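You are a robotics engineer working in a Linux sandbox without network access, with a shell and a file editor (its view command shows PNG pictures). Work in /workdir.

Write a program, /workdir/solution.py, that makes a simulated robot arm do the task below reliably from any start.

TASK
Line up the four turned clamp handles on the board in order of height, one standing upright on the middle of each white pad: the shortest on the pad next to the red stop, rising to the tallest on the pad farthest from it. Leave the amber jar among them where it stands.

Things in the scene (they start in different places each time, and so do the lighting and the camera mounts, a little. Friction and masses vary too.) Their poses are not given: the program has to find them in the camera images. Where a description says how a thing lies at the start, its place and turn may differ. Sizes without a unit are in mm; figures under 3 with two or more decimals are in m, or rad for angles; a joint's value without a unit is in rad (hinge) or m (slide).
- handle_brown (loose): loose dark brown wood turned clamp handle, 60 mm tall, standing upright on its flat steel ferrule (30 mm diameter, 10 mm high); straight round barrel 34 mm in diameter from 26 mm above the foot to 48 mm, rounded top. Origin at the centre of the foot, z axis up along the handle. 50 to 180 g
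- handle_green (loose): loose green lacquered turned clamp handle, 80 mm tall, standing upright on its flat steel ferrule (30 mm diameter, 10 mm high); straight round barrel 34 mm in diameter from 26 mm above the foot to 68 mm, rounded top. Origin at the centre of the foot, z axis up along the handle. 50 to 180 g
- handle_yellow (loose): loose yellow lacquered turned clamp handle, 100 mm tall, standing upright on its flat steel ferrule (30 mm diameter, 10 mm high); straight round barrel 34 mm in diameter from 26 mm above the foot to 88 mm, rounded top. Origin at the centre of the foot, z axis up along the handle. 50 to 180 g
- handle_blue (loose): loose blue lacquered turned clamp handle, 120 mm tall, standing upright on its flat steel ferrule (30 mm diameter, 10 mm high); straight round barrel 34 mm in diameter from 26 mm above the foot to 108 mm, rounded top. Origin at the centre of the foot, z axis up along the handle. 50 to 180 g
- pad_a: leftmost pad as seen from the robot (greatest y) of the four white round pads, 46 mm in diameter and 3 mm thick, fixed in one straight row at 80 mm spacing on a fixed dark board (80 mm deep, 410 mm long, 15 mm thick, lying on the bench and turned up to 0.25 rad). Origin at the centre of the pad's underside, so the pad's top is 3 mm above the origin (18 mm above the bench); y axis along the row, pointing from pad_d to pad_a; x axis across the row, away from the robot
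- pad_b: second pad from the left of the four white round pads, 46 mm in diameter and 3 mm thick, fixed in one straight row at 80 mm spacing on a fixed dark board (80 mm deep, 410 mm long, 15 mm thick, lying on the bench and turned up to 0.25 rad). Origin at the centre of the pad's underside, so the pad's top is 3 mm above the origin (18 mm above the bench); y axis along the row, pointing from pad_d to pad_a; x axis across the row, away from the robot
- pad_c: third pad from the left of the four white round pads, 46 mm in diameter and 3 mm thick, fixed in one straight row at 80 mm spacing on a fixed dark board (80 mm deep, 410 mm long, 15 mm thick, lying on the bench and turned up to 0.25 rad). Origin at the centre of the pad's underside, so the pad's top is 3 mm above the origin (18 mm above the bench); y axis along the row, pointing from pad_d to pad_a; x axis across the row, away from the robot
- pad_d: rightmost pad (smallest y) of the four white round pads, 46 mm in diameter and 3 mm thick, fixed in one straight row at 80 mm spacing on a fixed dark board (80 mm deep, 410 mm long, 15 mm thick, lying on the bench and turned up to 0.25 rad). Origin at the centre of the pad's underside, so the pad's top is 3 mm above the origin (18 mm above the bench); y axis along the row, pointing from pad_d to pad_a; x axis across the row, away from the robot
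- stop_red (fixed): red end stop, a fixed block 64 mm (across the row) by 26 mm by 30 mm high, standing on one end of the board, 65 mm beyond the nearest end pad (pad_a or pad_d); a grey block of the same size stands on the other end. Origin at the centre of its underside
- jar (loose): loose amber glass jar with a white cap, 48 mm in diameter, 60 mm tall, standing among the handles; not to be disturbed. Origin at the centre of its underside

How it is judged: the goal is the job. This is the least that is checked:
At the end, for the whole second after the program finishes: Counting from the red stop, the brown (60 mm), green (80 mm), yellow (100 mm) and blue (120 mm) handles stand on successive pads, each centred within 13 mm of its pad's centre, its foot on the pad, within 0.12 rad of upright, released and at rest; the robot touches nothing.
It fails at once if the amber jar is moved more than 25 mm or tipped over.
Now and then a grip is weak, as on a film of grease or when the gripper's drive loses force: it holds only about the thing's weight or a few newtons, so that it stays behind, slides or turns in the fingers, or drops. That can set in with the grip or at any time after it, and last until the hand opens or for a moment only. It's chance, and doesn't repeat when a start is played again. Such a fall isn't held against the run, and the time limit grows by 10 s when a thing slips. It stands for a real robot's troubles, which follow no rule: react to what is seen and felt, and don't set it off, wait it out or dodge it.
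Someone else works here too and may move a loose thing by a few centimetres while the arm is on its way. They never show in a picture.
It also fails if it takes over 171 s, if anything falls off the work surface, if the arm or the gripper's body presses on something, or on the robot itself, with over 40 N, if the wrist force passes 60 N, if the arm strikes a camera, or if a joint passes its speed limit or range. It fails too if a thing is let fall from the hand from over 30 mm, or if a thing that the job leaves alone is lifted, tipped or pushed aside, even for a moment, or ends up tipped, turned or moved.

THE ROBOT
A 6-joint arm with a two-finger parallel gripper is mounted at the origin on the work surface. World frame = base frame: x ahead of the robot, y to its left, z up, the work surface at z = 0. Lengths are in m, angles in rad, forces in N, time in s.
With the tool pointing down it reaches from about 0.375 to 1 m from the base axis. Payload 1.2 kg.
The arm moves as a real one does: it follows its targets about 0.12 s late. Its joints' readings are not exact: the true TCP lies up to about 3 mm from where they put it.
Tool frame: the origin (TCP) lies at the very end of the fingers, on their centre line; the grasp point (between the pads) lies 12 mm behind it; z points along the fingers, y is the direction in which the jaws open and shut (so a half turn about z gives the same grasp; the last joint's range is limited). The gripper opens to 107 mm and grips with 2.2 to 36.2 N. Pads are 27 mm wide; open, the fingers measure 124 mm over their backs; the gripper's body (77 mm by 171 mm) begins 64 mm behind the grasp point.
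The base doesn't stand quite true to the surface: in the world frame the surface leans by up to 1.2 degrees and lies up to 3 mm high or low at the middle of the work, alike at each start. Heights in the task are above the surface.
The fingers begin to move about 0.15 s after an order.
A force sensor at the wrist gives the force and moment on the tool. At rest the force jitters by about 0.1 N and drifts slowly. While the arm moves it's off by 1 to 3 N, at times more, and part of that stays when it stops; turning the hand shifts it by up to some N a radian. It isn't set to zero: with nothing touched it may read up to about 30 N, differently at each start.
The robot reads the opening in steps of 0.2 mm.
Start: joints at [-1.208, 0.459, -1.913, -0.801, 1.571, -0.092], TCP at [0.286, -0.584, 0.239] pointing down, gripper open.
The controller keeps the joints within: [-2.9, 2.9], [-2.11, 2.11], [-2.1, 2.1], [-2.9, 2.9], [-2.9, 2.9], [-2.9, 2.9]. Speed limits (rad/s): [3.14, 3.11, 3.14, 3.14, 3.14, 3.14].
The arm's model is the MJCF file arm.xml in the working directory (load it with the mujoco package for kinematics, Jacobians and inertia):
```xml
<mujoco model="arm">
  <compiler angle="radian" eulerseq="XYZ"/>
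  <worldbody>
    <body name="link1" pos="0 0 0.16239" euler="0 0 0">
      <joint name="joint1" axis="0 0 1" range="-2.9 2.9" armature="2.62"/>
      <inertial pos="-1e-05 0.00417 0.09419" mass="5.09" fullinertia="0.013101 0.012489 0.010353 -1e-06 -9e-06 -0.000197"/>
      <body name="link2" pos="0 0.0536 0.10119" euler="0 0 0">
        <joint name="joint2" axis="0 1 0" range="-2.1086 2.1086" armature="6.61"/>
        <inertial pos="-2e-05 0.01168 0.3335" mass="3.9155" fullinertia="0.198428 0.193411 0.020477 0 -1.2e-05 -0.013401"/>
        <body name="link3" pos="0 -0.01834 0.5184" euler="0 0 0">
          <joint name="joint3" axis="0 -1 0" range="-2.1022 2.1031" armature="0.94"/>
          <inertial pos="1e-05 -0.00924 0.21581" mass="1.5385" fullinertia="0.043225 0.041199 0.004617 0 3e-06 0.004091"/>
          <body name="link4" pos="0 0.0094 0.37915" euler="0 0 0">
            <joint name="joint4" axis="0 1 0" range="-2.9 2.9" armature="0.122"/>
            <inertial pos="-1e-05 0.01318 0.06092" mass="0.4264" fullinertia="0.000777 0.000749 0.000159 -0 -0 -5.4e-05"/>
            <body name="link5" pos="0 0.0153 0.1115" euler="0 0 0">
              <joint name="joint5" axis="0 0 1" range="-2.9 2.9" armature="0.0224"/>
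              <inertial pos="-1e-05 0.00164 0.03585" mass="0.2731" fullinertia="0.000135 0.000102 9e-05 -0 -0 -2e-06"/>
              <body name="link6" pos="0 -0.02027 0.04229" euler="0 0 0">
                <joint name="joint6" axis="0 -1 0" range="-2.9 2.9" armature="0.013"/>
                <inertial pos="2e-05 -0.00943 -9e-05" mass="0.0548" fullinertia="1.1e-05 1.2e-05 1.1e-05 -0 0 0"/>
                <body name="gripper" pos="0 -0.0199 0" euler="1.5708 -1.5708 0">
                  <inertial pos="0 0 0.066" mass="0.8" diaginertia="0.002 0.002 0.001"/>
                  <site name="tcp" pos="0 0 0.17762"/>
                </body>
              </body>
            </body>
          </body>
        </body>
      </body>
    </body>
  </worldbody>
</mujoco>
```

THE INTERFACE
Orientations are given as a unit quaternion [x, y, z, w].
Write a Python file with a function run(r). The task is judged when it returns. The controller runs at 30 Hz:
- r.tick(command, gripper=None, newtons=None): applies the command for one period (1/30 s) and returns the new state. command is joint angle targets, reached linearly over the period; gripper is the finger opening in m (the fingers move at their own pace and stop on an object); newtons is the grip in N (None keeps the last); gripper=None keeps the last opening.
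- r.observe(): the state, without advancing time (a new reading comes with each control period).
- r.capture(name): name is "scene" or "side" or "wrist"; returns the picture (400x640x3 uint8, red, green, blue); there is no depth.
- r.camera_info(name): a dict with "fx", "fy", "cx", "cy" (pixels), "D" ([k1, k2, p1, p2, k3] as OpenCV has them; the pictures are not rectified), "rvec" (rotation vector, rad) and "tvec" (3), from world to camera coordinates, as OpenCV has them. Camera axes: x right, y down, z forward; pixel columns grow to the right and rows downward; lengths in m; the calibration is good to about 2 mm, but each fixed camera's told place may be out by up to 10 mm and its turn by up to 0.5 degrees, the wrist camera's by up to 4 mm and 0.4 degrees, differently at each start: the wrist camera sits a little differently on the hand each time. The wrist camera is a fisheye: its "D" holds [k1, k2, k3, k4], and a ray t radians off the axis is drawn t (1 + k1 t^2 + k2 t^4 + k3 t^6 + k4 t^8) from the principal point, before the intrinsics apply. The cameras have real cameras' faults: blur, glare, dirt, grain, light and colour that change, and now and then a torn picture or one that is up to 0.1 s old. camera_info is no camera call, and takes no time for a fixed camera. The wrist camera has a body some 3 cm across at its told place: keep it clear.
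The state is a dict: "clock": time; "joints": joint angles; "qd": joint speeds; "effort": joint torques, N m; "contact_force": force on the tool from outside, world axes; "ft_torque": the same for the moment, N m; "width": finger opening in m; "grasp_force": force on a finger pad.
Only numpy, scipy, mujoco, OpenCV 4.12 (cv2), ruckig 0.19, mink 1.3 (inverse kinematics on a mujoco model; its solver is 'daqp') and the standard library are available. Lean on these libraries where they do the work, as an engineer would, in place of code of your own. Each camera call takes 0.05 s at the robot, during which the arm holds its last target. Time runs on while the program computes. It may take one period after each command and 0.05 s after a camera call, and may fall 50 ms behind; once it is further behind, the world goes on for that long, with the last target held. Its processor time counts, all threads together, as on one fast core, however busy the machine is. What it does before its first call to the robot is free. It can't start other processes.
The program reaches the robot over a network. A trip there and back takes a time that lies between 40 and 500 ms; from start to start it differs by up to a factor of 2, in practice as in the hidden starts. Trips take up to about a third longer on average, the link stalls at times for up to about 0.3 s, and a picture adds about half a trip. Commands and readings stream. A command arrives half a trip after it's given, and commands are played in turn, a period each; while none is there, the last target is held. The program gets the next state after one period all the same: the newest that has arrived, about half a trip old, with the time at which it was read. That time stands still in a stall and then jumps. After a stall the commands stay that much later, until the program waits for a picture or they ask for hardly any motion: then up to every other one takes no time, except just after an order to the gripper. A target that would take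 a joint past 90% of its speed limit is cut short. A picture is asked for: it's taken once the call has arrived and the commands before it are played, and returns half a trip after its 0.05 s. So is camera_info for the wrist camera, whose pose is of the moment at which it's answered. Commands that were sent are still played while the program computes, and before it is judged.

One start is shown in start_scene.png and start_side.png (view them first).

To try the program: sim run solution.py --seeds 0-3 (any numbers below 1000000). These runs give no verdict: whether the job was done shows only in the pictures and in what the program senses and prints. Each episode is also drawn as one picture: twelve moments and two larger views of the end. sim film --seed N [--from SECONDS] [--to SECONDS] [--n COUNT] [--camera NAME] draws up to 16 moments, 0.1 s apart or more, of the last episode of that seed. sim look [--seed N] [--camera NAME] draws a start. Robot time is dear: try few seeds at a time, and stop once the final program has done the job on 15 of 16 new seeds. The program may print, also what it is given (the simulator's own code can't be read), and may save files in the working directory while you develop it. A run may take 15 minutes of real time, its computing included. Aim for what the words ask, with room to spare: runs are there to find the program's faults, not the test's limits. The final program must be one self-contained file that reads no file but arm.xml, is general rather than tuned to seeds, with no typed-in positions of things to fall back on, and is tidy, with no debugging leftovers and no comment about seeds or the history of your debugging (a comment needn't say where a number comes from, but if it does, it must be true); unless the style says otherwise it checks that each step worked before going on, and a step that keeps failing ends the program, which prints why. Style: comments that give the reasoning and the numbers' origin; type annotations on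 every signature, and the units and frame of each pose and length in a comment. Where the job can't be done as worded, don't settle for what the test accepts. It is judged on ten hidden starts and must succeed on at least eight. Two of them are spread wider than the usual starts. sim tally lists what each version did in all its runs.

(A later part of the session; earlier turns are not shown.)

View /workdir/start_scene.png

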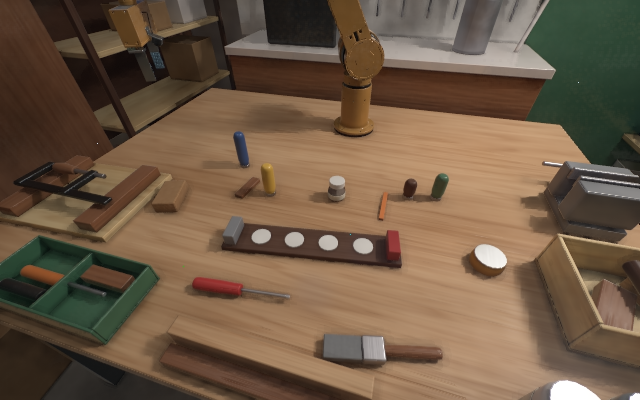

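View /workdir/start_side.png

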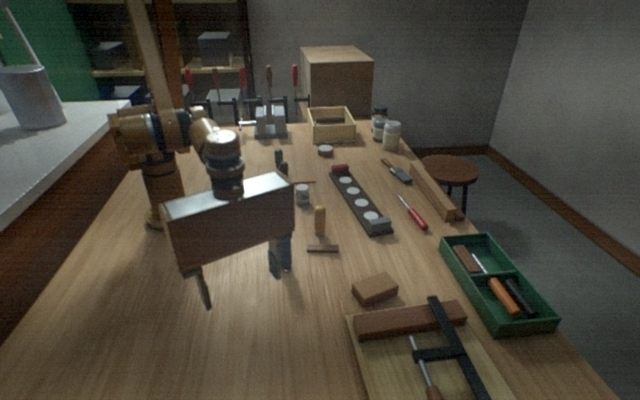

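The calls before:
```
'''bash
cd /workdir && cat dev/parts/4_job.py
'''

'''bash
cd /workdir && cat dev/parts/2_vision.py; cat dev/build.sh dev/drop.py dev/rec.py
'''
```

```text

# ======================================== Planning ========================================

TRAVEL_HEIGHT = 0.175  # m, world z of the finger tips: 37 mm above the tallest handle on its pad
# Heights (m) of a carried handle's foot above the bench. The lowest clears the pads and the odds and
# ends that lie about; the next clears the stops and the jar; the last clears everything.
CARRY_HEIGHTS = (0.045, 0.090, 0.165)
RELEASE_OPENING = 0.060  # m: 13 mm to spare on each side of a barrel, and clear of the next pad's handle


@dataclass
class Plan:
    """How to move one handle."""
    grip: Array  # the tool's pose in the handle frame
    pick: Array  # the handle's pose where it is, turned about its own axis to suit the grip
    place: Array  # the handle's pose where it is to stand, turned likewise
    opening: float  # of the fingers on their way down (m)
    over_pick: Array  # joint angles (rad) with the tool at travel height above the pick
    over_place: Array  # the same above the place


@dataclass
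class End:
    """One way for the hand to stand at one end of a move."""
    cost: float
    frame: Array  # the handle's pose
    opening: float  # m
    over: Array | None = None  # joint angles (rad) with the tool at travel height above it


def lies(frame: Array) -> bool:
    """Whether a handle at this pose has fallen over."""
    return lean(frame) > np.pi / 4


def grips(name: str, lying: bool) -> list[tuple[float, Array]]:
    """Ways to hold a handle, as (cost, the tool's pose in the handle frame), cheapest first."""
    def grip(height: float, tilt: float, back: float = 0.0, spin: float = 0.0) -> Array:
        return pose((-back, 0, height)) @ tool_turn(0, tilt) @ pose((0, 0, GRASP_DEPTH), (0, 0, spin))

    if not lying:
        # Held above its centre of mass, a handle hangs upright; held 34 mm below the top, its top stays
        # in the picture. At 41 mm or more, the finger tips stay 25 mm above the bench and its offcuts.
        # A tilt of 0.35 rad gives the camera a side view and unfolds the wrist a little.
        height = max(0.041, HEIGHT[name] - 0.034)
        return [(cost, grip(height, tilt)) for cost, tilt in ((0, 0.35), (0.1, 0.2), (0.15, 0.5), (0.3, 0.05))]
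    # A quarter turn stands the handle up, so the tool leans by about half of that at either end.
    # The pads' lowest corners reach 13 mm below the axis, or 7 mm where there is no room for that.
    middle, ways = (BARREL_START + HEIGHT[name] - CROWN) / 2, []  # held at the middle of the barrel
    for tilt, reach, spin in itertools.product((0.8, 0.95, 1.1, 1.25), (0.013, 0.007), (0, np.pi)):
        corner = GRASP_DEPTH * np.sin(tilt) + PAD_WIDTH / 2 * np.cos(tilt)
        ways.append((abs(tilt - 0.95) + 250 * (0.013 - reach), grip(middle, tilt, corner - reach, spin)))
    return sorted(ways, key=lambda way: way[0])


def best_end(kinematics: Kinematics, cell: Cell, ends: Iterable[End], grip: Array, wrist: int) -> End | None:
    """The cheapest of the ends that the arm can come straight down to, counting a cost for narrow gaps."""
    load, clear = np.linalg.inv(grip), []
    for end in ends:
        tool = end.frame @ grip
        gap = cell.descent_clearance(tool, end.opening)
        if gap > 0.004 and cell.clearance(tool, end.opening, load) > -0.004:
            clear.append(End(end.cost + 2 * max(0.0, 1 - gap / 0.02), end.frame, end.opening))
    for end in sorted(clear, key=lambda end: end.cost):
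        tool = end.frame @ grip
        tools = [pose((0, 0, -0.01)) @ tool, at_height(tool, TRAVEL_HEIGHT)]  # 10 mm lower: room to feel for support
        path = kinematics.along(tools, kinematics.seed(tool, wrist), spare=SPARE)
        if path is not None and cell.clearance(tool, end.opening, joints=path[0]) > 0.003:
            end.over = path[1]
            return end
    return None


def plan_move(kinematics: Kinematics, cell: Cell, name: str, frame: Array,
              places: Sequence[Array], tool: Array) -> Plan:
    """The cheapest way to take the handle from pose `frame` to one of the places (m, best first).

    tool: the tool's present pose. Keeping its orientation is preferred, as measurements made in
    one orientation are out by up to 15 mm in the opposite one.
    """
    def facing(point: Array, turns: Array, openings: Sequence[float], cost: float = 0.0) -> list[End]:
        bearing = np.arctan2(point[1], point[0])
        return [End(cost + 0.3 * abs(turn) + 6 * (openings[0] - opening), pose(point, (0, 0, bearing + turn)), opening)
                for turn in turns for opening in openings]

    if lies(frame):
        picks = [End(2 * abs(roll) + 30 * (0.052 - opening), frame @ pose(turn=(0, 0, roll)), opening)
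                 for roll in (0, 0.15, -0.15, 0.3, -0.3) for opening in (0.052, 0.043)]
        turns, wrists = np.linspace(-3, 3, 21), (FOLDED, STRETCHED)
    else:
        turns, wrists = np.linspace(-1.8, 1.8, 19), (FOLDED,)
        # Beside the two short handles the fingers go down among the clutter, so they open less there.
        picks = facing(frame[:3, 3], turns, (0.080 if HEIGHT[name] > 0.09 else 0.066, 0.056))
    best, least = None, np.inf
    for (extra, grip), wrist in itertools.product(grips(name, lies(frame)), wrists):
        extra += 0.5 * (wrist == STRETCHED)
        if extra - 0.5 > least:
            continue
        ends = [End(end.cost - 0.5 * (angle_between(end.frame @ grip, tool) < 0.1), end.frame, end.opening)
                for end in picks]
        pick = best_end(kinematics, cell, ends, grip, wrist)
        for rank, point in enumerate(places):
            if pick is None or extra + pick.cost + 2 * (rank > 0) > least:
                break
            place = best_end(kinematics, cell, facing(point, turns, (RELEASE_OPENING,), 2 * (rank > 0)), grip, wrist)
            if place is not None and extra + pick.cost + place.cost < least:
                least = extra + pick.cost + place.cost
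                best = Plan(grip, pick.frame, place.frame, pick.opening, pick.over, place.over)
    if best is None:
        raise Failure(f"there is no room for the hand to move the {name} handle")
    return best


def plan_carry(kinematics: Kinematics, cell: Cell, plan: Plan, bench: float) -> Array:
    """Tool poses that carry a standing handle from above the pick to above the place. bench: world z (m).

    Going low and well round other things is preferred to going over them: someone may move
    them meanwhile, and a load should not hang over the jar.
    """
    load, best, least = np.linalg.inv(plan.grip), None, np.inf
    for height in CARRY_HEIGHTS:
        start, end = (at_height(frame, bench + height) @ plan.grip for frame in (plan.pick, plan.place))
        way = end[:3, 3] - start[:3, 3]
        aside = unit(np.cross(way, (0, 0, 1)))
        for offset, share in itertools.product((0, 0.03, -0.03, 0.06, -0.06, 0.09, -0.09), (0.5, 0.35, 0.65)):
            cost = 2 * height + 0.7 * abs(offset) + 0.02 * abs(share - 0.5)
            if cost >= least:
                continue
            tools = between(start, end, start[:3, 3] + share * way + offset * aside)
            gaps = np.array([cell.clearance(tool, 2 * BARREL_RADIUS, load) for tool in tools])
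            cost += 0.08 * np.sum((1 - gaps / FAR) ** 2)
            if cost < least and gaps.min() >= min(0.015, gaps[0], gaps[-1]) \
                    and kinematics.along(tools, plan.over_pick, spare=SPARE / 2) is not None:
                best, least = tools, cost
    if best is None:
        raise Failure("there is no clear way to the pad")
    return best


def viewpoint(bearing: float, radius: float, height: float, tilt: float) -> Array:
    """A tool pose that looks outward, from this bearing (rad), radius (m) and world height (m)."""
    return pose((radius * np.cos(bearing), radius * np.sin(bearing), height)) @ tool_turn(bearing, tilt)


def inspection_pose(middle: Array, pads: int) -> Array:
    """A tool pose from which so many pads, with their middle at `middle` (m), are seen ahead of the fingers."""
    radius = np.hypot(*middle[:2]) - 0.02
    tilt = np.interp(radius, (0.62, 0.78), (0.35, 0.6))  # far out, more tilt unfolds the wrist
    return viewpoint(np.arctan2(middle[1], middle[0]), radius, TRAVEL_HEIGHT + 0.015 * (pads - 1), tilt)


def plan_travel(kinematics: Kinematics, cell: Cell | None, start: Array, end: Array,
                opening: float, load: Array | None) -> list[Array]:
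    """Joint angles (rad) to pass through, high above the bench, on the way from `start` to `end` (rad).

    opening: of the fingers (m); load: a held handle's pose in the tool frame.
    """
    def raised(joints: Array) -> Array:
        """The same bearing and wrist configuration, with the tool pointing down from about 0.3 m."""
        return np.array([joints[0], 0.45, -1.7, 2.35, -np.pi / 2, 0] if joints[4] < 0 else
                        [joints[0], 0.45, -1.8, -0.7, np.pi / 2, 0])

    def clear(first: Array, second: Array) -> bool:
        for joints in np.linspace(first, second, 3 + int(np.abs(second - first).max() / 0.06))[1:-1]:
            tool = kinematics.forward(joints)
            if tool[2, 3] < TRAVEL_HEIGHT - 0.04 or (cell and cell.clearance(tool, opening, load, joints) < 0.012):
                return False
        return True

    for stops in ([end], [raised(start), end], [raised(end), end], [raised(start), raised(end), end]):
        if all(clear(*leg) for leg in itertools.pairwise([start, *stops])):
            return stops
    raise Failure("there is no clear way for the arm")


# ========================================== Job ===========================================

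CENTRED = 0.007  # m: a handle seen farther than this from its pad's middle is moved again (13 mm are allowed)
SLIPPED = 0.005  # m: a shift in the fingers beyond this is a slip; firmly held handles measured under 3 mm
LOWERING = 0.035  # m/s with a load: should it drop and the fingers come down on it, they stop under 50 N
TRIES = 4  # per step; twice as many surveys, as one follows every failed step
TIME_LIMIT, MOVE_TIME = 171.0, 25.0  # s: the task's limit, and what moving a handle takes with some to spare
# Survey viewpoints: bearing (rad), radius and height (m) of the finger tips, tilt (rad). They overlap
# so that nearly all that is in reach is seen twice.
SURVEY = [(bearing, 0.41, 0.29, 0.22) for bearing in (-0.7, -0.23, 0.23, 0.7)] + [(0.0, 0.54, 0.27, 0.33)]
SURVEY_SHIFTS = [(0, 0, 0, 0), (0.08, 0.04, 0, 0.03), (-0.1, -0.04, 0, 0), (0, 0.08, 0, 0.1)]


class Job:
    """What is known of the bench, and the steps that put the handles on their pads."""

    def __init__(self, robot: Robot) -> None:
        self.robot, self.kinematics = robot, robot.kinematics
        self.board: Array | None = None  # pose; y points away from the red stop
        self.things: dict[str, Array] = {}  # poses of the jar and the handles, as last seen
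        self.done: set[str] = set()  # handles last seen on the middle of their pads
        self.held: tuple[str, Array] | None = None  # the gripped handle, and its pose in the tool frame
        self.missed: dict[str, list[Array]] = {name: [] for name in HEIGHT}  # poses that a closer look disproved
        self.vacated: list[Array] = []  # places (m) on the bench where a handle has stood

    def say(self, text: str) -> None:
        """Print a line of the log."""
        print(f"{self.robot.state['clock']:6.1f} s  {text}")

    def pad(self, name: str) -> Array:
        """The middle (m) of the top of the handle's own pad."""
        return apply(self.board, (0, PAD_Y[list(HEIGHT).index(name)], 0))

    def offset(self, name: str) -> float:
        """How far (m) the handle's foot is from the middle of its pad; infinite if it doesn't stand upright."""
        frame = self.things[name]
        return float(np.linalg.norm((frame[:3, 3] - self.pad(name))[:2])) if lean(frame) < 0.06 else np.inf

    def cell(self, moved: str | None = None) -> Cell:
        """The clearance model of the bench as last seen, with the handle `moved` as the load."""
        return Cell(self.board, self.things, moved, self.robot.mount[:3, 3], self.robot.cameras)

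    # ---- Getting about ----

    def rise(self) -> None:
        """Go straight up to travel height."""
        tool = self.robot.tool()
        if tool[2, 3] < TRAVEL_HEIGHT - 0.001:
            self.robot.line(at_height(tool, TRAVEL_HEIGHT), 0.2)

    def travel(self, joints: Array, name: str | None = None, load: Array | None = None) -> None:
        """Go to joint angles (rad) high above the bench, empty or with the named handle at `load` (tool frame)."""
        self.rise()
        cell = None if self.board is None else self.cell(name)
        speed, acceleration = (0.5, 1.2) if load is None else (0.3, 0.5)
        for stop in plan_travel(self.kinematics, cell, self.robot.target, joints, self.robot.state["width"], load):
            self.robot.follow(np.linspace(self.robot.target, stop, 8)[1:], speed, acceleration)

    def look_from(self, tool: Array) -> View:
        """Go to a tool pose and take a picture."""
        joints = self.kinematics.inverse(tool, self.kinematics.seed(tool, FOLDED))
        if joints is None:
            raise Failure("a viewpoint is out of reach")
        self.travel(joints)
        return self.robot.look()

    # ---- Looking ----

    def survey(self, count: int) -> None:
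        """Look over the whole bench and find everything. Each `count` has other viewpoints, to get round glare."""
        self.robot.tick(FULL_OPENING)
        shift = SURVEY_SHIFTS[count % len(SURVEY_SHIFTS)]
        views = [self.look_from(viewpoint(*np.add(spot, shift))) for spot in SURVEY]
        if "jar" not in self.things:
            board = find_board(views)
            self.board, self.things["jar"] = board, find_jar(views, board)
        else:
            self.board = fit_outline(views, "board", self.board, BOARD_SPREAD).pose
        found = [self.things["jar"]]
        for name in reversed(HEIGHT):  # brown last: it is the hardest to tell, so the others are ruled out first
            fit = self.find(views, name, found)
            if fit.confidence < LIKELY:
                raise Failure(f"the {name} handle was not found")
            self.things[name] = fit.pose
            found.append(fit.pose)
            self.note_placement(name)
            self.say(f"{name} {'lies' if lies(fit.pose) else 'stands'} at {fit.pose[:3, 3].round(3)} m"
                     f" (confidence {fit.confidence:.2f})")

    def find(self, views: Sequence[View], name: str, others: Sequence[Array]) -> Fit:
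        """The best match for a handle: where it was, else near there, else anywhere. others: poses it can't have."""
        def weighed(fit: Fit) -> Fit:
            """Matches count for less where a closer look found nothing, and far from where the handle was."""
            misses = sum(distance(fit.pose, miss) < 0.03 for miss in self.missed[name])
            away = 0.0 if last is None else np.clip(distance(fit.pose, last) - 0.15, 0, 0.3)
< truncated lines 271-296 >
...rn view
            view = None
        if self.offset(name) > CENTRED:
            self.missed[name].append(self.things[name])
        raise Failure(f"the {name} handle is not where it was last seen")

    def sight_neighbours(self, view: View, name: str) -> None:
        """Update the other loose things that the view shows well, in case they were moved."""
        for other, frame in self.things.items():
            if other == name or not view.shows(apply(frame, [(0, 0, 0.02), (0, 0, HEIGHT.get(other, JAR_HEIGHT))])):
                continue
            if other == "jar":
                fit = track_jar(view, frame)
            else:
                fit = track_handle(view, other, frame, LYING_SPREAD if lies(frame) else STANDING_SPREAD, 0.045)
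            if fit is not None:
                self.things[other] = fit

    def inspect(self, names: Sequence[str]) -> None:
        """Look at these handles' pads and note which are in place. Pad and handle are measured in one picture."""
        view = self.look_from(inspection_pose(np.mean([self.pad(name) for name in names], axis=0), len(names)))
        self.board = track_board(view, self.board)
        for name in names:
            self.done.discard(name)
            self.things[name] = pose(self.pad(name))
            self.sight(name, STANDING_SPREAD, 0.021, view)
            self.note_placement(name)
            self.say(f"{name} stands {1000 * self.offset(name):.1f} mm from the middle of its pad")

    # ---- Moving one handle ----

    def plan(self, name: str) -> Plan:
        """A plan for the handle as last seen. A fallen one may be stood up on a free spot instead of its pad."""
        frame, places = self.things[name], [self.pad(name)]
        if lies(frame):
            middle = apply(frame, (0, 0, HEIGHT[name] / 2))
            if not over_board(self.board, middle, BARREL_RADIUS + 0.01):
                places.append(np.r_[middle[:2], surface_height(self.board, middle)])
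            places += self.vacated
        return plan_move(self.kinematics, self.cell(name), name, frame, places, self.robot.tool())

    def aim(self, name: str, plan: Plan) -> None:
        """Shift the plan's pick onto the handle as last seen."""
        axis = self.things[name][:3, 2] if lies(plan.pick) else (0, 0, 1)
        plan.pick[:3, :3] = pose(turn=np.cross(plan.pick[:3, 2], axis))[:3, :3] @ plan.pick[:3, :3]
        plan.pick[:3, 3] = self.things[name][:3, 3]

    def approach(self, name: str) -> Plan:
        """Bring the open fingers to just above the handle, looking on the way, as it may have been moved."""
        robot, lying = self.robot, lies(self.things[name])
        for _ in range(4):
            plan = self.plan(name)
            robot.tick(plan.opening)
            self.travel(plan.over_pick)
            planned = plan.pick @ plan.grip
            top = plan.pick[2, 3] + (BARREL_RADIUS + 0.01 if lying else HEIGHT[name])
            # Look from above everything, then from just above the handle. A lying one is out of view from high up.
            heights = [top + 0.02] if lying else [TRAVEL_HEIGHT, top + 0.018]
            for height in heights:
                if not robot.line(at_height(plan.pick @ plan.grip, height), 0.15, watch=robot.bump(10)):
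                    raise Failure(f"the hand met something above the {name} handle")
                view = self.sight(name, LYING_SPREAD if lying else STANDING_SPREAD, 0.06)
                if lying and view.shows(apply(self.things[name], [(0, 0, 0), (0, 0, HEIGHT[name])])):
                    self.things[name] = fit_lying([view], name, self.things[name]).pose  # which end is the foot?
                self.sight_neighbours(view, name)
                self.aim(name, plan)
                aimed = plan.pick @ plan.grip
                if distance(aimed, planned) > 0.015 or self.cell(name).descent_clearance(aimed, plan.opening) < 0.003:
                    self.say(f"things around {name} are not as they were; planning anew")
                    break
            else:
                return plan
        raise Failure(f"the {name} handle could not be approached")

    def grasp(self, name: str, plan: Plan) -> Array:
        """Close the fingers on the handle; returns its pose in the tool frame."""
        robot, lying = self.robot, lies(plan.pick)
        robot.line(at_height(plan.pick @ plan.grip, robot.tool()[2, 3]), 0.05)
        short = pose((0, 0, 0.008 * lying))  # a lying handle's grasp is close to the bench: feel the last of the way
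        if not robot.line(short @ plan.pick @ plan.grip, 0.025 if lying else 0.08, watch=robot.bump(7)):
            raise Failure(f"the fingers met something beside the {name} handle")
        self.sight(name, LYING_SPREAD if lying else CLOSE_SPREAD, 0.03)
        self.aim(name, plan)
        if distance(short @ plan.pick @ plan.grip, robot.tool()) > 0.012:
            raise Failure(f"the {name} handle is not between the fingers")
        robot.line(short @ plan.pick @ plan.grip, 0.05)
        if lying and robot.touch_down(0.010):
            robot.line(pose((0, 0, 0.002)) @ robot.tool(), 0.05)
        robot.settle()
        load = np.linalg.inv(robot.tool()) @ plan.pick
        if abs(robot.fingers(0.0) - 2 * BARREL_RADIUS) > 0.003:
            self.release(plan.opening)
            raise Failure(f"the fingers did not close on the {name} handle's barrel")
        self.held = name, load
        return load

    def release(self, opening: float) -> None:
        """Open the fingers to `opening` (m)."""
        self.held = None
        self.robot.fingers(opening)

    def holding(self) -> bool:
        """Whether the fingers are closed on a handle, if only on its rounded top."""
        return 2 * CROWN_FLAT - 0.004 < self.robot.state["width"] < 2 * BARREL_RADIUS + 0.006

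    def load_watch(self, force: float = 10.0) -> Watch:
        """A watch for a held handle leaving the fingers, or striking something with over `force` (N)."""
        width, bump = self.robot.state["width"], self.robot.bump(force)
        return lambda state: abs(state["width"] - width) > 0.002 or bump(state)

    def check_load(self, name: str, load: Array) -> tuple[View, Array]:
        """A picture, and the held handle's pose (tool frame) in it. If it shows none, the fingers are believed."""
        for _ in range(2):
            view = self.robot.look()
            seen = track_load(view, name, load)
            if seen is not None or not self.holding():
                break
        if not self.holding():
            raise Failure(f"the {name} handle slipped out of the fingers")
        return view, load if seen is None else seen

    def put_down(self, name: str, load: Array) -> None:
        """Lower a handle held at `load` (tool frame) straight onto what is below it."""
        robot = self.robot
        points = apply(robot.tool() @ load, np.vstack([FERRULE, *SHAPE[name]]))
        height = points[:, 2].min() - surface_height(self.board, points).max()
        quick = max(0.0, height - 0.05)  # had it slid farther than 50 mm, it would be out of the fingers
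        if robot.line(pose((0, 0, -quick)) @ robot.tool(), LOWERING, watch=self.load_watch(5)):
            robot.touch_down(max(0.0, height - quick + 0.006))

    def lift(self, name: str, plan: Plan) -> Array:
        """Grasp the handle and lift it 15 mm, gripping anew if the hold is poor; returns its pose (tool frame)."""
        robot = self.robot
        allowed = 3 * SLIPPED if lies(plan.pick) else SLIPPED  # a lying one is less well placed, and may pivot a little
        for _ in range(3):
            load = self.grasp(name, plan)
            robot.line(pose((0, 0, 0.015)) @ robot.tool(), 0.08, 0.4, self.load_watch())
            _, seen = self.check_load(name, load)
            if slip(load, seen) < allowed and robot.state["grasp_force"] > GRIP / 2:
                return seen
            self.say(f"poor hold on {name}: it slid {1000 * slip(load, seen):.0f} mm"
                     f" at {robot.state['grasp_force']:.0f} N; gripping again")
            self.put_down(name, seen)
            self.release(plan.opening)
        raise Failure(f"the {name} handle keeps slipping")

    def carry(self, name: str, plan: Plan, load: Array, route: Array | None) -> None:
        """Take the handle (at `load`, tool frame) along the route, or a fallen one through the air, to its place."""
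        robot = self.robot
        if route is None:
            self.travel(plan.over_place, name, load)
            route = [pose((0, 0, 0.03)) @ plan.place @ plan.grip]
        arrived = self.holding() and robot.line(route[0], 0.12, 0.5, self.load_watch())
        if arrived and len(route) > 1:
            path = self.kinematics.along(route, robot.target)
            arrived = path is not None and robot.follow(path, 0.2, 0.4, self.load_watch())
        if not arrived:
            raise Failure(f"the {name} handle slipped or met something on the way")

    def set_down(self, name: str, plan: Plan, load: Array) -> None:
        """Stand the handle on its place and let go. load: its pose in the tool frame when it was lifted."""
        robot = self.robot
        view, seen = self.check_load(name, load)
        slipped = slip(load, seen) > SLIPPED
        if slipped:
            self.say(f"{name} shifted {1000 * slip(load, seen):.0f} mm in the fingers on the way")
            self.held = name, seen
        place = plan.place[:3, 3]
        if over_board(self.board, place):  # pad and handle in one picture: the camera's and the arm's errors cancel
            self.board = track_board(view, self.board)
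            place = self.pad(name)
        tool = robot.tool()
        # Right a handle that has turned in the fingers, by 0.3 rad at most so as not to near its neighbours.
        righting = np.cross((tool @ seen)[:3, 2], (0, 0, 1))
        if np.linalg.norm(righting) > 0.05:
            tool = tool @ pose(turn=tool[:3, :3].T @ righting * min(1.0, 0.3 / np.linalg.norm(righting)))
        tool = pose(place - (tool @ seen)[:3, 3]) @ tool  # now the pose at which foot and pad should meet
        if robot.line(at_height(tool, max(robot.tool()[2, 3], tool[2, 3] + 0.01)), 0.05, watch=self.load_watch(6)):
            robot.line(pose((0, 0, 0.005)) @ tool, LOWERING, watch=self.load_watch(6))
        robot.settle()
        if not self.holding():
            raise Failure(f"the {name} handle slipped out of the fingers above its place")
        # A loose handle gives no feel of support, so the search goes as deep as if it had not slid, and 12 mm more.
        deepest = tool[2, 3] - max(0.0, (tool @ load)[2, 3] - place[2]) - 0.012
        if not robot.touch_down(robot.tool()[2, 3] - deepest):
            self.say(f"no support felt under {name}; the look that follows will tell")
        elif not slipped:
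            # One picture places foot and pad well across the line of sight but less well along it.
            # The height at which they met tells that error, and so how far the foot stands off.
            sight = (view.tool @ seen)[:3, 3] - view.centre
            error = np.r_[sight[:2] / -sight[2] * (tool[2, 3] - robot.tool()[2, 3]), 0]
            if 0.002 < np.linalg.norm(error) < 0.008:
                robot.line(pose((0, 0, 0.003)) @ robot.tool(), 0.05)
                robot.line(pose(error) @ robot.tool(), 0.05)
                robot.touch_down(0.008)
        self.things[name] = pose(place)
        self.release(RELEASE_OPENING)
        self.rise()

    def move(self, name: str) -> None:
        """Move one handle onto its pad, or at least stand it up, and check the result."""
        plan = self.approach(name)
        bench = self.board[2, 3] - PAD_TOP
        route = None if lies(plan.pick) else plan_carry(self.kinematics, self.cell(name), plan, bench)
        load = self.lift(name, plan)
        if route is not None and not over_board(self.board, plan.pick[:3, 3]):
            self.vacated.append(plan.pick[:3, 3].copy())
        self.carry(name, plan, load, route)
        self.set_down(name, plan, load)
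        if over_board(self.board, plan.place[:3, 3]):
            self.inspect([name])

    def back_off(self) -> None:
        """After a failed step: put down whatever is still in the fingers, open them and rise."""
        robot = self.robot
        robot.settle()
        if self.held is not None:
            name, load = self.held
            self.things[name] = pose((robot.tool() @ load)[:3, 3])  # the place to search from
            if self.holding():
                self.put_down(name, load)
            self.release(RELEASE_OPENING)
        self.rise()

    def next_handle(self) -> str:
        """The handle to move next: fallen ones first, then the tallest, which leaves the hand most room.

        One that is on its pad already and only wants centring comes last.
        """
        waiting = sorted(set(HEIGHT) - self.done,
                         key=lambda name: (not lies(self.things[name]), self.offset(name) < PAD_RADIUS, -HEIGHT[name]))
        if self.robot.state["clock"] > TIME_LIMIT - MOVE_TIME and all(self.offset(name) < PAD_RADIUS - 0.01
                                                                      for name in waiting):
            raise Failure(f"there is no time left to centre {' and '.join(waiting)} better")
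        for name in waiting[:-1]:
            try:
                self.plan(name)
                return name
            except Failure as failure:
                self.say(f"{failure}; leaving it until later")
        return waiting[-1]

    def run(self) -> None:
        """Work until a look at all four handles shows them in place; raises Failure if a step keeps failing."""
        tries: Counter[str] = Counter()
        step = "survey"
        while True:
            if tries[step] == (2 * TRIES if step == "survey" else TRIES):
                raise Failure(f"step '{step}' has not worked in {tries[step]} tries")
            tries[step] += 1
            try:
                if step == "survey":
                    self.survey(tries[step] - 1)
                elif step == "last look":
                    self.inspect(list(HEIGHT))
                else:
                    self.move(step)
            except Failure as failure:
                self.say(str(failure))
                self.back_off()
                step = "survey"  # whatever went wrong may have moved more than one thing
                continue
            if len(self.done) < len(HEIGHT):
                step = self.next_handle()
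            elif step in HEIGHT:
                step = "last look"
            else:
                return


def run(r: Any) -> None:
    """Do the job with the robot `r`."""
    job = Job(Robot(r, Kinematics()))
    try:
        job.run()
        job.say("finished: all four handles stand on their pads")
    except Failure as failure:
        job.say(f"giving up: {failure}")
```

```text

# ========================================= Vision =========================================

# How far a guessed pose may be out, along (m) and about (rad) the thing's own x, y and z axes.
# A lying handle's x axis points down. From afar one picture says little about height, so the guess's is kept.
BOARD_SPREAD = (0.010, 0.010, 0.010, 0.010, 0.005, 0.030)
STANDING_SPREAD = (0.010, 0.010, 0.001, 0.005, 0.005, 1e-4)
CLOSE_SPREAD = (0.010, 0.010, 0.003, 0.005, 0.005, 1e-4)  # standing, seen between the open fingers
LYING_SPREAD = (0.002, 0.010, 0.010, 0.150, 0.030, 1e-4)
HELD_SPREAD = (0.0005, 0.002, 0.010, 0.005, 0.010, 1e-4)  # flat jaws fix all but the slide along z
VIEW_SPREAD = (0.003, 0.003, 0.003, 0.020, 0.020, 1e-4)  # between views, as the arm's errors differ
# Least confidence in a handle. In sample pictures, handles in full view mostly had over 0.65 and
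# false matches near them under 0.57. Less will do if the handle is just where it was expected.
SURE, LIKELY = 0.58, 0.40
CELL = 0.004  # m, the side of a cell in plan views
REACH = 0.85  # m from the base axis: handles are not looked for beyond this
AREA = ((0.24, 0.88), (-0.54, 0.54))  # world x and y (m) of the part of the bench that is searched


class View:
    """A wrist-camera picture, the pose it was taken from, and its colour maps."""

    def __init__(self, image: Array, lens: dict[str, Any], mount: Array, tool: Array, opening: float) -> None:
        """mount: the camera's pose in the tool frame; tool: the tool's pose; opening: of the fingers (m)."""
        self.lens, self.tool = lens, tool
        self.camera = tool @ mount
        self.centre = self.camera[:3, 3]
        self.free = self._beside_hand(image.shape[:2], opening)
        # Colours are taken relative to the bench, which fills most of every picture. That cancels
        # exposure, vignetting and the colour of the light. The added 8 grey levels tame dark grain.
        rgb = cv2.GaussianBlur(image.astype(np.float32), (0, 0), 1.0) + 8
        self.rgb = rgb / self._bench_colour(rgb)
        self._log = cv2.split(cv2.log(self.rgb))
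        self._maps: dict[str, Array] = {}

    def _bench_colour(self, rgb: Array) -> Array:
        """The bare bench's colour at every pixel: a smooth surface fitted to the pixels that agree with it."""
        small = np.log(rgb[4::8, 4::8])
        free = self.free[4::8, 4::8].ravel() > 0
        v, u = (axis.ravel() for axis in np.mgrid[-1:1:small.shape[0] * 1j, -1:1:small.shape[1] * 1j])
        terms = np.column_stack([np.ones_like(u), u, v, u * u, u * v, v * v])
        colours = small.reshape(-1, 3)
        surface = np.median(colours[free], axis=0)
        for tolerance in (0.30, 0.20, 0.15, 0.12):
            error = colours - surface
            error += 2 * (error - error.mean(axis=1, keepdims=True))  # a change of hue counts threefold
            weighted = terms.T * (free / (1 + np.mean(error ** 2, axis=1) / tolerance ** 2) ** 2)
            surface = terms @ np.linalg.solve(weighted @ terms + np.diag([1e-6, 5, 5, 5, 5, 5]), weighted @ colours)
        return cv2.resize(np.exp(surface).reshape(small.shape).astype(np.float32), rgb.shape[1::-1])

    def _beside_hand(self, size: tuple[int, int], opening: float) -> Array:
        """Mask that is 1 where the picture shows the scene and 0 where it shows the hand."""
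        mask = np.ones(size, np.float32)
        mask[[0, -1]] = mask[:, [0, -1]] = 0
        inner = opening / 2
        for side in (-1, 1):  # finger and its carriage; extents in the tool frame (m)
            for extent in ([(-0.014, 0.014), (inner - 0.001, inner + 0.011), (-0.076, 0.0)],
                           [(-0.015, 0.015), (inner, inner + 0.036), (-0.076, -0.066)]):
                corners = np.array(list(itertools.product(*extent))) * (1, side, 1)
                hull = cv2.convexHull(self.project(apply(self.tool, corners)).astype(np.int32))
                cv2.fillConvexPoly(mask, hull, 0)
        edge = self.project(apply(self.tool, [(0.010, y, -0.076) for y in np.linspace(-0.12, 0.12, 13)]))
        body = np.vstack([edge, edge[::-1] + (0, size[0])])  # the body hides all below its front edge
        cv2.fillPoly(mask, [body.astype(np.int32)], 0)
        return cv2.erode(mask, np.ones((5, 5), np.uint8))

    def project(self, points: Array) -> Array:
        """Pixels of world points (m), by the fisheye model."""
        local = (points - self.centre) @ self.camera[:3, :3]
        across = np.hypot(local[..., 0], local[..., 1]) + 1e-12
        angle = np.arctan2(across, local[..., 2])
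        scale = angle * np.polyval([*self.lens["D"][::-1], 1.0], angle ** 2) / across
        return local[..., :2] * scale[..., None] * (self.lens["fx"], self.lens["fy"]) \
            + (self.lens["cx"], self.lens["cy"])

    def colour(self, name: str) -> Array:
        """How well each pixel matches the named thing's colour, 0 to 1."""
        if name not in self._maps:
            red, green, blue = self._log
            light, greener, bluer = (red + green + blue) / 3, green - red, blue - green
            # Each test is a margin in log ratios to the bench, set between the values measured on
            # the thing and on its surroundings in pictures under many lights; all must be positive.
            if name == "blue":
                tests = [bluer - 0.20, blue - red - 0.28, (0.1 - light) / 2]
            elif name == "green":
                tests = [greener - 0.15 * light - 0.16, greener - bluer + 0.10, (0.1 - light) / 2]
            elif name == "yellow":
                tests = [-bluer - 0.18, greener + 0.25]
            elif name == "brown":  # only a little darker and redder than shadows, so this test is a gentle slope
                tests = [(-light - 1.5 * greener - 0.70) / 5, 0.10 - greener, 0.45 - bluer, greener + 0.65]
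            else:  # the white of the pads and of the jar's cap
                tests = [blue - red - 0.22, light + 0.05]
            self._maps[name] = expit(np.minimum.reduce(tests) / 0.05)
        return self._maps[name]

    @cached_property
    def _edges(self) -> Array:
        """For each of 8 directions of its normal, how clear (0 to 1) an edge passes within 3 px of each pixel."""
        xx = yy = xy = 0.0
        for channel in self._log:
            dx, dy = (cv2.Sobel(channel, -1, *order, scale=1 / 8) for order in ((1, 0), (0, 1)))
            xx, yy, xy = xx + dx * dx, yy + dy * dy, xy + dx * dy
        power, doubled = cv2.cartToPolar(xx - yy, 2 * xy)
        clear = power / (power + 0.06 ** 2)  # wood grain and soft shadows mostly stay under 0.06 per px
        direction = np.rint(doubled * (4 / np.pi)).astype(np.uint8) % 8
        exact = [cv2.dilate(clear * (direction == k), np.ones((7, 7), np.uint8)) for k in range(8)]
        return np.array([np.maximum(exact[k], 0.6 * np.maximum(exact[k - 1], exact[k - 7])) for k in range(8)])

    def edges_at(self, pixels: Array, normals: Array) -> Array:
        """How clear (0 to 1) an edge with the given normal passes near each of the pixels."""
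        direction = np.rint(np.arctan2(normals[..., 1], normals[..., 0]) * 8 / np.pi).astype(int) % 8
        index = np.clip(np.rint(pixels).astype(int), 0, np.array(self.free.shape[::-1]) - 1)
        return self._edges[direction, index[..., 1], index[..., 0]]

    def shows(self, points: Array) -> bool:
        """Whether all the world points (m) are in the picture and not behind the hand."""
        return bool(sample(self.free, self.project(points[None])).min() > 0.9)


def sample(picture: Array, pixels: Array) -> Array:
    """Values of a picture at a two-dimensional array of pixels; 0 outside it."""
    return cv2.remap(picture, pixels.astype(np.float32), None, cv2.INTER_LINEAR)


@dataclass
class Fit:
    """A fitted pose, and how well (0 to 1) the pictures bear it out."""
    pose: Array
    confidence: float


def most_confident(fits: Iterable[Fit]) -> Fit:
    """The best of the fits; one without any confidence if there are none."""
    return max(fits, key=lambda fit: fit.confidence, default=Fit(np.eye(4), 0.0))


def outline(view: View, part: Array, frame: Array) -> tuple[Array, Array]:
    """Evenly spaced points (m, thing's frame) on a convex part's outline, and their outward normals in the picture."""
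    pixels = view.project(apply(frame, part))
    hull = cv2.convexHull(pixels.astype(np.float32), returnPoints=False)[:, 0]
    hull = np.append(hull, hull[0])
    arc = np.r_[0, np.cumsum(np.linalg.norm(np.diff(pixels[hull], axis=0), axis=1))]
    stations = np.linspace(0, arc[-1], 64, endpoint=False)
    points = np.column_stack([np.interp(stations, arc, part[hull, i]) for i in range(3)])
    drawn = view.project(apply(frame, points))
    tangent = unit(np.roll(drawn, -1, 0) - np.roll(drawn, 1, 0))
    return points, tangent[:, ::-1] * (1, -1)


def find_edges(view: View, name: str, frame: Array, reach: int) -> tuple[Array, Array, Array, Array]:
    """Search `reach` px to either side of the thing's outline for the edge at which its colour ends.

    Returns, for the visible outline points: the points (m, thing's frame), their normals, the edges'
    pixels, and whether a clear edge was found.
    """
    points, normals = map(np.vstack, zip(*(outline(view, part, frame) for part in SHAPE[name])))
    steps = np.arange(-reach - 3, reach + 4)
    lines = view.project(apply(frame, points))[:, None] + steps[:, None] * normals[:, None]
    free, match, rgb = sample(view.free, lines), sample(view.colour(name), lines), sample(view.rgb, lines)
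    # A good edge is steep, has the thing's colour 3 px inside it and not 3 px outside, and is near the outline.
    slope = np.linalg.norm(rgb[:, 2:] - rgb[:, :-2], axis=2)[:, 1:-1] * free[:, 2:-2]
    strength = slope[:, 1:-1] * (match[:, :-6] + 0.05) * (1.05 - 0.8 * match[:, 6:]) * free[:, :-6] * free[:, 6:]
    best = np.argmax(strength * np.exp(-0.5 * (steps[3:-3] / reach) ** 2), axis=1)
    rows = np.arange(len(points))  # a parabola through the slope's peak places the edge within the pixel
    before, peak, after = (slope[rows, best + i] for i in range(3))
    fraction = np.clip(0.5 * (after - before) / np.maximum(2 * peak - before - after, 1e-6), -1, 1)
    edges = lines[rows, best + 3] + fraction[:, None] * normals
    visible = free[:, reach:-reach].min(axis=1) > 0.9
    return points[visible], normals[visible], edges[visible], (strength[rows, best] > 0.02)[visible]


def fit_outline(views: Sequence[View], name: str, guess: Array, spread: Sequence[float]) -> Fit:
    """Refine a thing's pose so that its outline lies on the edges in all the views.

    spread: how far the guess may be out (see the spreads above); it weighs the guess against the edges.
    The confidence is the share of the visible outline that ends up within 1.5 px of an edge.
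    """
    def placed(change: Array) -> Array:
        return guess @ pose(*np.split(change * spread, 2))

    def gaps(change: Array) -> Array:
        frame = placed(change)
        return np.concatenate([np.sum((view.project(apply(frame, points[clear])) - edges[clear]) * normals[clear], 1)
                               for view, (points, normals, edges, clear) in zip(views, found)])

    def residuals(change: Array) -> Array:
        # Cauchy loss with a scale of 1 px, so that stray edges don't pull. Neighbouring outline
        # points err alike, so each counts for less than an independent measurement.
        gap = gaps(change)
        return np.r_[0.7 * np.sign(gap) * np.sqrt(np.log1p(gap ** 2)), change]

    change = np.zeros(6)
    for reach in (9, 5, 3):
        found = [find_edges(view, name, placed(change), reach) for view in views]
        change = least_squares(residuals, change, method="lm", xtol=1e-3, ftol=1e-3, max_nfev=60).x
    visible = sum(len(points) for points, *_ in found)
    # At least 30 points are counted, so that a sliver of outline can't make a confident fit.
    return Fit(placed(change), float(np.sum(np.abs(gaps(change)) < 1.5) / max(visible, 30)))


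def handle_scores(views: Sequence[View], name: str, guesses: Array) -> Array:
    """Scores (0 to 1) of many guessed poses of a handle: high where its colour fills an outline of edges."""
    feet, axes = guesses[:, :3, 3], guesses[:, :3, 2]
    low, high = BARREL_START - 0.002, HEIGHT[name] - 0.015
    # The handle is seen as a capsule: points on its axis, each with a direction across and along that axis.
    stations = [(z, side) for z in np.linspace(low, high, 4) for side in (0, np.pi)] \
        + [(z, end * angle) for z, end in ((high, 1), (low, -1)) for angle in np.pi / 6 * np.arange(1, 6)]
    heights, angles = np.array(stations).T
    stray = 0.5 if name == "brown" else 1.2  # how much its colour counts against it outside; the board is brown too
    middles = feet + axes * (low + high) / 2
    total, weight = np.zeros(len(guesses)), np.zeros(len(guesses))
    for view in views:
        half = np.array(view.free.shape[::-1]) / 2
        in_picture = np.flatnonzero(np.all(np.abs(view.project(middles) - half) < half + 15, axis=1))
        for start in range(0, len(in_picture), 4000):  # in batches, as cv2.remap takes under 32767 rows
            batch = in_picture[start:start + 4000]
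            sight = unit(middles[batch] - view.centre)
            across = unit(np.cross(sight, axes[batch]))
            spokes = np.c_[np.cos(angles), np.sin(angles)] @ np.stack([across, np.cross(across, sight)], axis=1)
            centres = feet[batch, None] + heights[:, None] * axes[batch, None]
            rim = view.project(centres + BARREL_RADIUS * spokes)
            outward = rim - view.project(centres)
            inside, around = rim - 0.45 * outward, rim + 0.35 * outward
            seen, beyond = sample(view.free, inside), sample(view.free, around) * sample(view.free, rim)
            colour = (sample(view.colour(name), inside) * seen).sum(1) / (seen.sum(1) + 1e-3)
            spill = (sample(view.colour(name), around) * beyond).sum(1) / (beyond.sum(1) + 1e-3)
            edge = (view.edges_at(rim, outward) * beyond).sum(1) / (beyond.sum(1) + 1)
            share = seen.mean(1) ** 2
            total[batch] += share * edge * np.sqrt(np.maximum(colour - stray * spill, 0))
            weight[batch] += share
    return total / np.maximum(weight, 0.5)  # a handle that is mostly hidden scores low


def plan_view(views: Sequence[View], name: str, z: float, kernel: Array) -> tuple[Array, Array]:
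    """A colour map laid onto the level z (m), filtered by `kernel` and averaged over the views.

    Returns the world points (m) of the map's cells, and the map.
    """
    points = np.dstack(np.meshgrid(np.arange(*AREA[0], CELL), np.arange(*AREA[1], CELL), z))
    total, weight = 0.0, 0.0
    for view in views:
        pixels = view.project(points)
        seen = cv2.erode(sample(view.free, pixels), np.ones((7, 7), np.uint8))
        total, weight = total + seen * cv2.filter2D(sample(view.colour(name), pixels), -1, kernel), weight + seen
    return points, total / np.maximum(weight, 1.0)


def ring_kernel(inner: float, outer: float) -> Array:
    """A plan-view filter that averages between two radii (m)."""
    radius = np.hypot(*np.mgrid[-10:11, -10:11]) * CELL
    ring = (radius >= inner) & (radius < outer)
    return ring / ring.sum()


def white_discs(views: Sequence[View], z: float, radius: float) -> Array:
    """Centres (m, world) of the white level discs of this radius (m) at height z (m), clearest first."""
    kernel = ring_kernel(0, radius - 0.003) - ring_kernel(radius + 0.005, radius + 0.016)
    points, score = plan_view(views, "board", z, kernel)
    peaks = (score == cv2.dilate(score, np.ones((11, 11), np.uint8))) & (score > 0.25)
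    return points[peaks][np.argsort(-score[peaks])][:12]


def find_board(views: Sequence[View]) -> Array:
    """The board's pose, with its y axis pointing away from the red stop."""
    discs = white_discs(views, PAD_TOP, PAD_RADIUS)
    fits = []
    for first, last in itertools.combinations(discs, 2):
        row = last - first
        guess = pose((first + last) / 2, (0, 0, np.arctan2(-row[0], row[1])))
        misses = [min(np.linalg.norm(apply(guess, (0, y, 0)) - disc) for disc in discs) for y in PAD_Y]
        if max(misses) < 0.012:
            fits.append(fit_outline(views, "board", guess, BOARD_SPREAD))
    best = most_confident(fits)
    if best.confidence < 0.5:
        raise Failure("the row of four pads was not found")
    top = np.dstack(np.meshgrid(np.linspace(-0.024, 0.024, 7), np.linspace(-0.008, 0.008, 3),
                                STOP_SIZE[2] - PAD_THICKNESS))
    redness = []  # log of red over green on each stop's top: near 0.6 on the red one, -0.2 on the grey
    for end in (-STOP_Y, STOP_Y):
        pixels = [view.project(apply(best.pose, top + (0, end, 0))) for view in views]
        rgb = np.vstack([sample(view.rgb, at)[sample(view.free, at) > 0.9] for view, at in zip(views, pixels)])
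        if not len(rgb):
            raise Failure("an end of the board was not in view")
        redness.append(np.median(np.log(rgb[:, 0] / rgb[:, 1])))
    if abs(redness[0] - redness[1]) < 0.2:
        raise Failure("the red stop could not be told from the grey one")
    return best.pose if redness[0] > redness[1] else best.pose @ pose(turn=(0, 0, np.pi))


def track_board(view: View, board: Array) -> Array:
    """The board's pose as this view has it; the given pose if too little of the pads is seen."""
    shifts = ((0, 0, 0), (0.007, 0, 0), (-0.007, 0, 0), (0, 0.007, 0), (0, -0.007, 0))
    best = most_confident(fit_outline([view], "board", pose(shift) @ board, BOARD_SPREAD) for shift in shifts)
    return best.pose if best.confidence > 0.3 and distance(best.pose, board) < 0.02 else board


def over_board(board: Array, points: Array, margin: float = 0.0) -> Array:
    """Whether world points (m) lie over the board, widened by `margin` (m)."""
    return np.all(np.abs(apply(np.linalg.inv(board), points)[..., :2]) < BOARD_SIZE[:2] / 2 + margin, axis=-1)


def surface_height(board: Array, points: Array) -> Array:
    """World z (m) of what is under world points (m): the pads' level over the board, else the bench."""
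    return board[2, 3] - PAD_TOP * ~over_board(board, points)


def find_jar(views: Sequence[View], board: Array) -> Array:
    """The jar's pose: of the white discs at the height of its cap, the one that has the cap's outline."""
    def is_pad(centre: Array) -> bool:
        """Whether every view that shows white at this point (m) may be showing a pad behind it."""
        rays = [centre - view.centre for view in views
                if sample(view.free * view.colour("jar"), view.project(centre[None, None]))[0, 0] > 0.5]
        return all(over_board(board, centre + ray * (board[2, 3] - centre[2]) / ray[2], -0.015) for ray in rays)

    fits = []
    for centre in white_discs(views, board[2, 3] - PAD_TOP + JAR_HEIGHT, CAP_RADIUS):
        if not over_board(board, centre, 0.015) and not is_pad(centre):
            frame = fit_outline(views, "jar", pose(centre - (0, 0, JAR_HEIGHT)), STANDING_SPREAD).pose
            marks = [fit_outline([view], "jar", frame, VIEW_SPREAD).confidence
                     for view in views if view.shows(centre[None])]
            fits.append(Fit(frame, sum(marks) / max(len(marks), 1.5)))
    best = most_confident(fits)
    if best.confidence < 0.62:  # in sample pictures the jar had over 0.7, and a shiny tin's lid up to 0.61
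        raise Failure("the jar was not found")
    return best.pose


def track_jar(view: View, jar: Array) -> Array | None:
    """The jar's pose, if its cap is seen within 50 mm of the given pose."""
    fit = fit_outline([view], "jar", jar, STANDING_SPREAD)
    if fit.confidence < 0.6:
        starts = upright(white_discs([view], jar[2, 3] + JAR_HEIGHT, CAP_RADIUS) - (0, 0, JAR_HEIGHT))
        fit = most_confident(fit_outline([view], "jar", start, STANDING_SPREAD)
                             for start in starts if distance(start, jar) < 0.05)
    return fit.pose if fit.confidence >= 0.6 else None


def fit_handle(views: Sequence[View], name: str, guess: Array, spread: Sequence[float]) -> Fit:
    """As `fit_outline`, with a confidence that takes in the handle's colour too."""
    fit = fit_outline(views, name, guess, spread)
    return Fit(fit.pose, float(np.sqrt(fit.confidence * handle_scores(views, name, fit.pose[None])[0])))


def promising(views: Sequence[View], name: str, guesses: Array,
              count: int = 3, apart: float = 0.012) -> Iterator[Array]:
    """The best few among many guessed poses of a handle, `apart` (m) from each other or differently turned."""
    feet, axes = guesses[:, :3, 3], guesses[:, :3, 2]
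    scores = handle_scores(views, name, guesses)
    floor = max(0.08, 0.5 * scores.max(initial=0))
    for _ in range(count):
        if scores.max(initial=0) < floor:
            return
        index = int(np.argmax(scores))
        yield guesses[index]
        scores[(np.linalg.norm(feet - feet[index], axis=1) < apart) & (axes @ axes[index] > 0.95)] = 0


def fit_lying(views: Sequence[View], name: str, guess: Array) -> Fit:
    """Fit a lying handle both ways round, as its colour alone doesn't tell which end is the foot."""
    turned = guess @ pose((0, 0, FERRULE_TOP + HEIGHT[name]), (np.pi, 0, 0))
    fits = [fit_handle(views, name, start, LYING_SPREAD) for start in (guess, turned)]
    return max(fits, key=lambda fit: fit.confidence + 0.5 * ferrule_edges(views, fit.pose))


def ferrule_edges(views: Sequence[View], frame: Array) -> float:
    """How clearly (0 to 1) edges run along the outline of the ferrule of a handle at this pose."""
    total, weight = 0.0, 1.0
    for view in views:
        points, normals = outline(view, FERRULE, frame)
        pixels = view.project(apply(frame, points))[None]
        seen = sample(view.free, pixels)[0] * (points[:, 2] < 0.7 * FERRULE_TOP)
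        total, weight = total + view.edges_at(pixels[0], normals) @ seen, weight + seen.sum()
    return total / weight


def confirm(views: Sequence[View], name: str, frame: Array) -> Fit:
    """A handle's pose, with the mean confidence of the single views that show it."""
    middle = apply(frame, [(0, 0, HEIGHT[name] / 2)])
    marks = sorted(fit_handle([view], name, frame, VIEW_SPREAD).confidence for view in views if view.shows(middle))
    if len(marks) > 2:
        marks = marks[1:]  # another handle may stand in the way in one of them
    return Fit(frame, sum(marks) / max(len(marks), 1.15))  # one view alone is less convincing


def find_handle(views: Sequence[View], name: str, board: Array, others: Sequence[Array],
                last: Array | None, reach: float) -> list[Fit]:
    """Search for a handle; returns all likely matches. others: poses of things that it can't be.

    last: its pose when it was last seen or lost; it may now be anyhow within `reach` (m) of there.
    None at the start, when it stands somewhere on the bench.
    """
    anyhow = last is not None

    def centres(rise: float) -> Array:
        """World points (m), `rise` (m) above the bench or the pads, around which the handle's colour is seen."""
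        found = []
        for level in [board[2, 3] - PAD_TOP] + [board[2, 3]] * anyhow:
            points, score = plan_view(views, name, level + rise, ring_kernel(0, 0.011))
            points = points[score > (0.28 if name == "brown" else 0.15)]  # even bare wood is slightly brown
            points = points[np.hypot(points[:, 0], points[:, 1]) < REACH]
            found.append(points[np.abs(surface_height(board, points) - level) < 0.001])
        points = np.vstack(found)
        for other in others:
            points = points[np.linalg.norm((points - apply(other, (0, 0, 0.03)))[:, :2], axis=1) > 0.028]
        return points[np.linalg.norm((points - last[:3, 3])[:, :2], axis=1) < reach] if anyhow else points

    middle = (HEIGHT[name] + FERRULE_TOP) / 2
    guesses = upright(centres(middle) - (0, 0, middle))
    fits = [fit_outline(views, name, guess, STANDING_SPREAD) for guess in promising(views, name, guesses, 4, 0.025)]
    if anyhow:
        headings = np.linspace(0, np.pi, int(np.pi * (middle - 0.02) / 0.006) + 1, endpoint=False)  # ends 6 mm apart
        turns = [pose(turn=(0, 0, heading)) @ pose(turn=(0, np.pi / 2, 0)) @ pose((0, 0, -middle))
                 for heading in headings]
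        guesses = (upright(centres(BARREL_RADIUS))[:, None] @ np.array(turns)).reshape(-1, 4, 4)
        fits += [fit_lying(views, name, guess) for guess in promising(views, name, guesses, 4, 0.025)]
    return [confirm(views, name, fit.pose) for fit in fits]


def track_handle(view: View, name: str, expected: Array, spread: Sequence[float], reach: float) -> Array | None:
    """A handle's pose, if it is seen standing or lying as expected within `reach` (m) of its expected pose."""
    fit = fit_handle([view], name, expected, spread)
    if fit.confidence < 0.7:
        steps = np.arange(-reach, reach + 0.001, 0.003)
        guesses = upright(np.dstack(np.meshgrid(steps, steps, 0)).reshape(-1, 3)) @ expected
        fit = most_confident([fit] + [fit_handle([view], name, guess, spread)
                                      for guess in promising([view], name, guesses)])
    return fit.pose if fit.confidence > (LIKELY if distance(fit.pose, expected) < 0.012 else SURE) else None


def track_load(view: View, name: str, load: Array) -> Array | None:
    """The held handle's pose in the tool frame, given what it was; None if it is not seen in the fingers."""
    def likely(fit: Fit) -> float:
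        """From this camera a slide and a turn look much alike, so the plainer story is favoured."""
        return fit.confidence - 0.12 * (fit is not same) - 0.12 * (angle_between(fit.pose, same.pose) > 0.04)

    same = fit_handle([view], name, view.tool @ load, HELD_SPREAD)
    best = same
    if same.confidence < 0.6:
        expected = view.tool @ load @ pose((0, (np.linalg.inv(view.tool @ load) @ same.pose)[1, 3], 0))
        pivot = apply(np.linalg.inv(load), (0, 0, -GRASP_DEPTH))  # the grasp point, handle frame
        fits = [same]
        for turns in ([0.0], np.linspace(-0.9, 0.9, 37)):
            guesses = np.array([expected @ pose(pivot, (0, turn, 0)) @ pose(-pivot - (0, 0, slide))
                                for turn in turns for slide in np.arange(-0.004, 0.05, 0.002)])
            fits += [fit_handle([view], name, guess, HELD_SPREAD) for guess in promising([view], name, guesses, 2)]
        best = max(fits, key=likely)
    return np.linalg.inv(view.tool) @ best.pose if best.confidence > LIKELY else None


def slip(before: Array, after: Array) -> float:
    """How far (m) a handle's foot moved along the jaws between two poses in the tool frame."""
    return float(np.linalg.norm((after - before)[[0, 2], 3]))

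cd /workdir; cat dev/parts/[1-9]_*.py > solution.py; cat solution.py dev/rec.py $1 > dev/run.py

def _dev(rec):
    import zlib
    rng=np.random.default_rng(zlib.crc32(np.round(rec.r.camera_info('scene')['tvec'],4).tobytes())+SALT)
    k=int(rng.choice(WHICH)); delay=rng.uniform(*WHEN); st=dict(n=-1,t=0,fired=0)
    tick=rec.tick
    def t(c,g=None,n=None):
        if g==0.0: st['n']+=1; st['t']=0
        st['t']+=1
        if st['n']==k and not st['fired'] and st['t']>delay*30: st['fired']=1; g=0.0355; print('   DEV: loosening grip',k,rec.r.observe()['clock'])
        elif st['fired']:
            st['fired']+=1
            if st['fired']==14 and g is None: g=0.0001
        return tick(c,g,n)
    rec.tick=t
    _run(rec)
SALT=0; WHICH=[0,1,2,3]; WHEN=(2.8,3.8)


# ---- development recorder ----
import pickle as _pk, time as _time, traceback as _tb
_run = run
class _Rec:
    def __init__(s, r): s.r=r; s.states=[]; s.pics=[]; s.info={}
    def tick(s, c, g=None, n=None):
        st=s.r.tick(c,g,n); s.states.append((np.array(c),g,st)); return st
    def observe(s): return s.r.observe()
    def capture(s, n):
        im=s.r.capture(n); s.pics.append((n,im,s.r.observe())); return im
    def camera_info(s, n):
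        ci=s.r.camera_info(n); s.info.setdefault(n,(ci,s.r.observe())); return ci
def run(r):
    rec=_Rec(r); tag=str(_time.time_ns())[-12:-3]; print('tag',tag)
    try: (globals().get('_dev') or _run)(rec)
    except Exception: print(_tb.format_exc())
    _pk.dump(dict(states=rec.states,pics=rec.pics,info=rec.info),open(f'data/run_{tag}.pkl','wb'))
```

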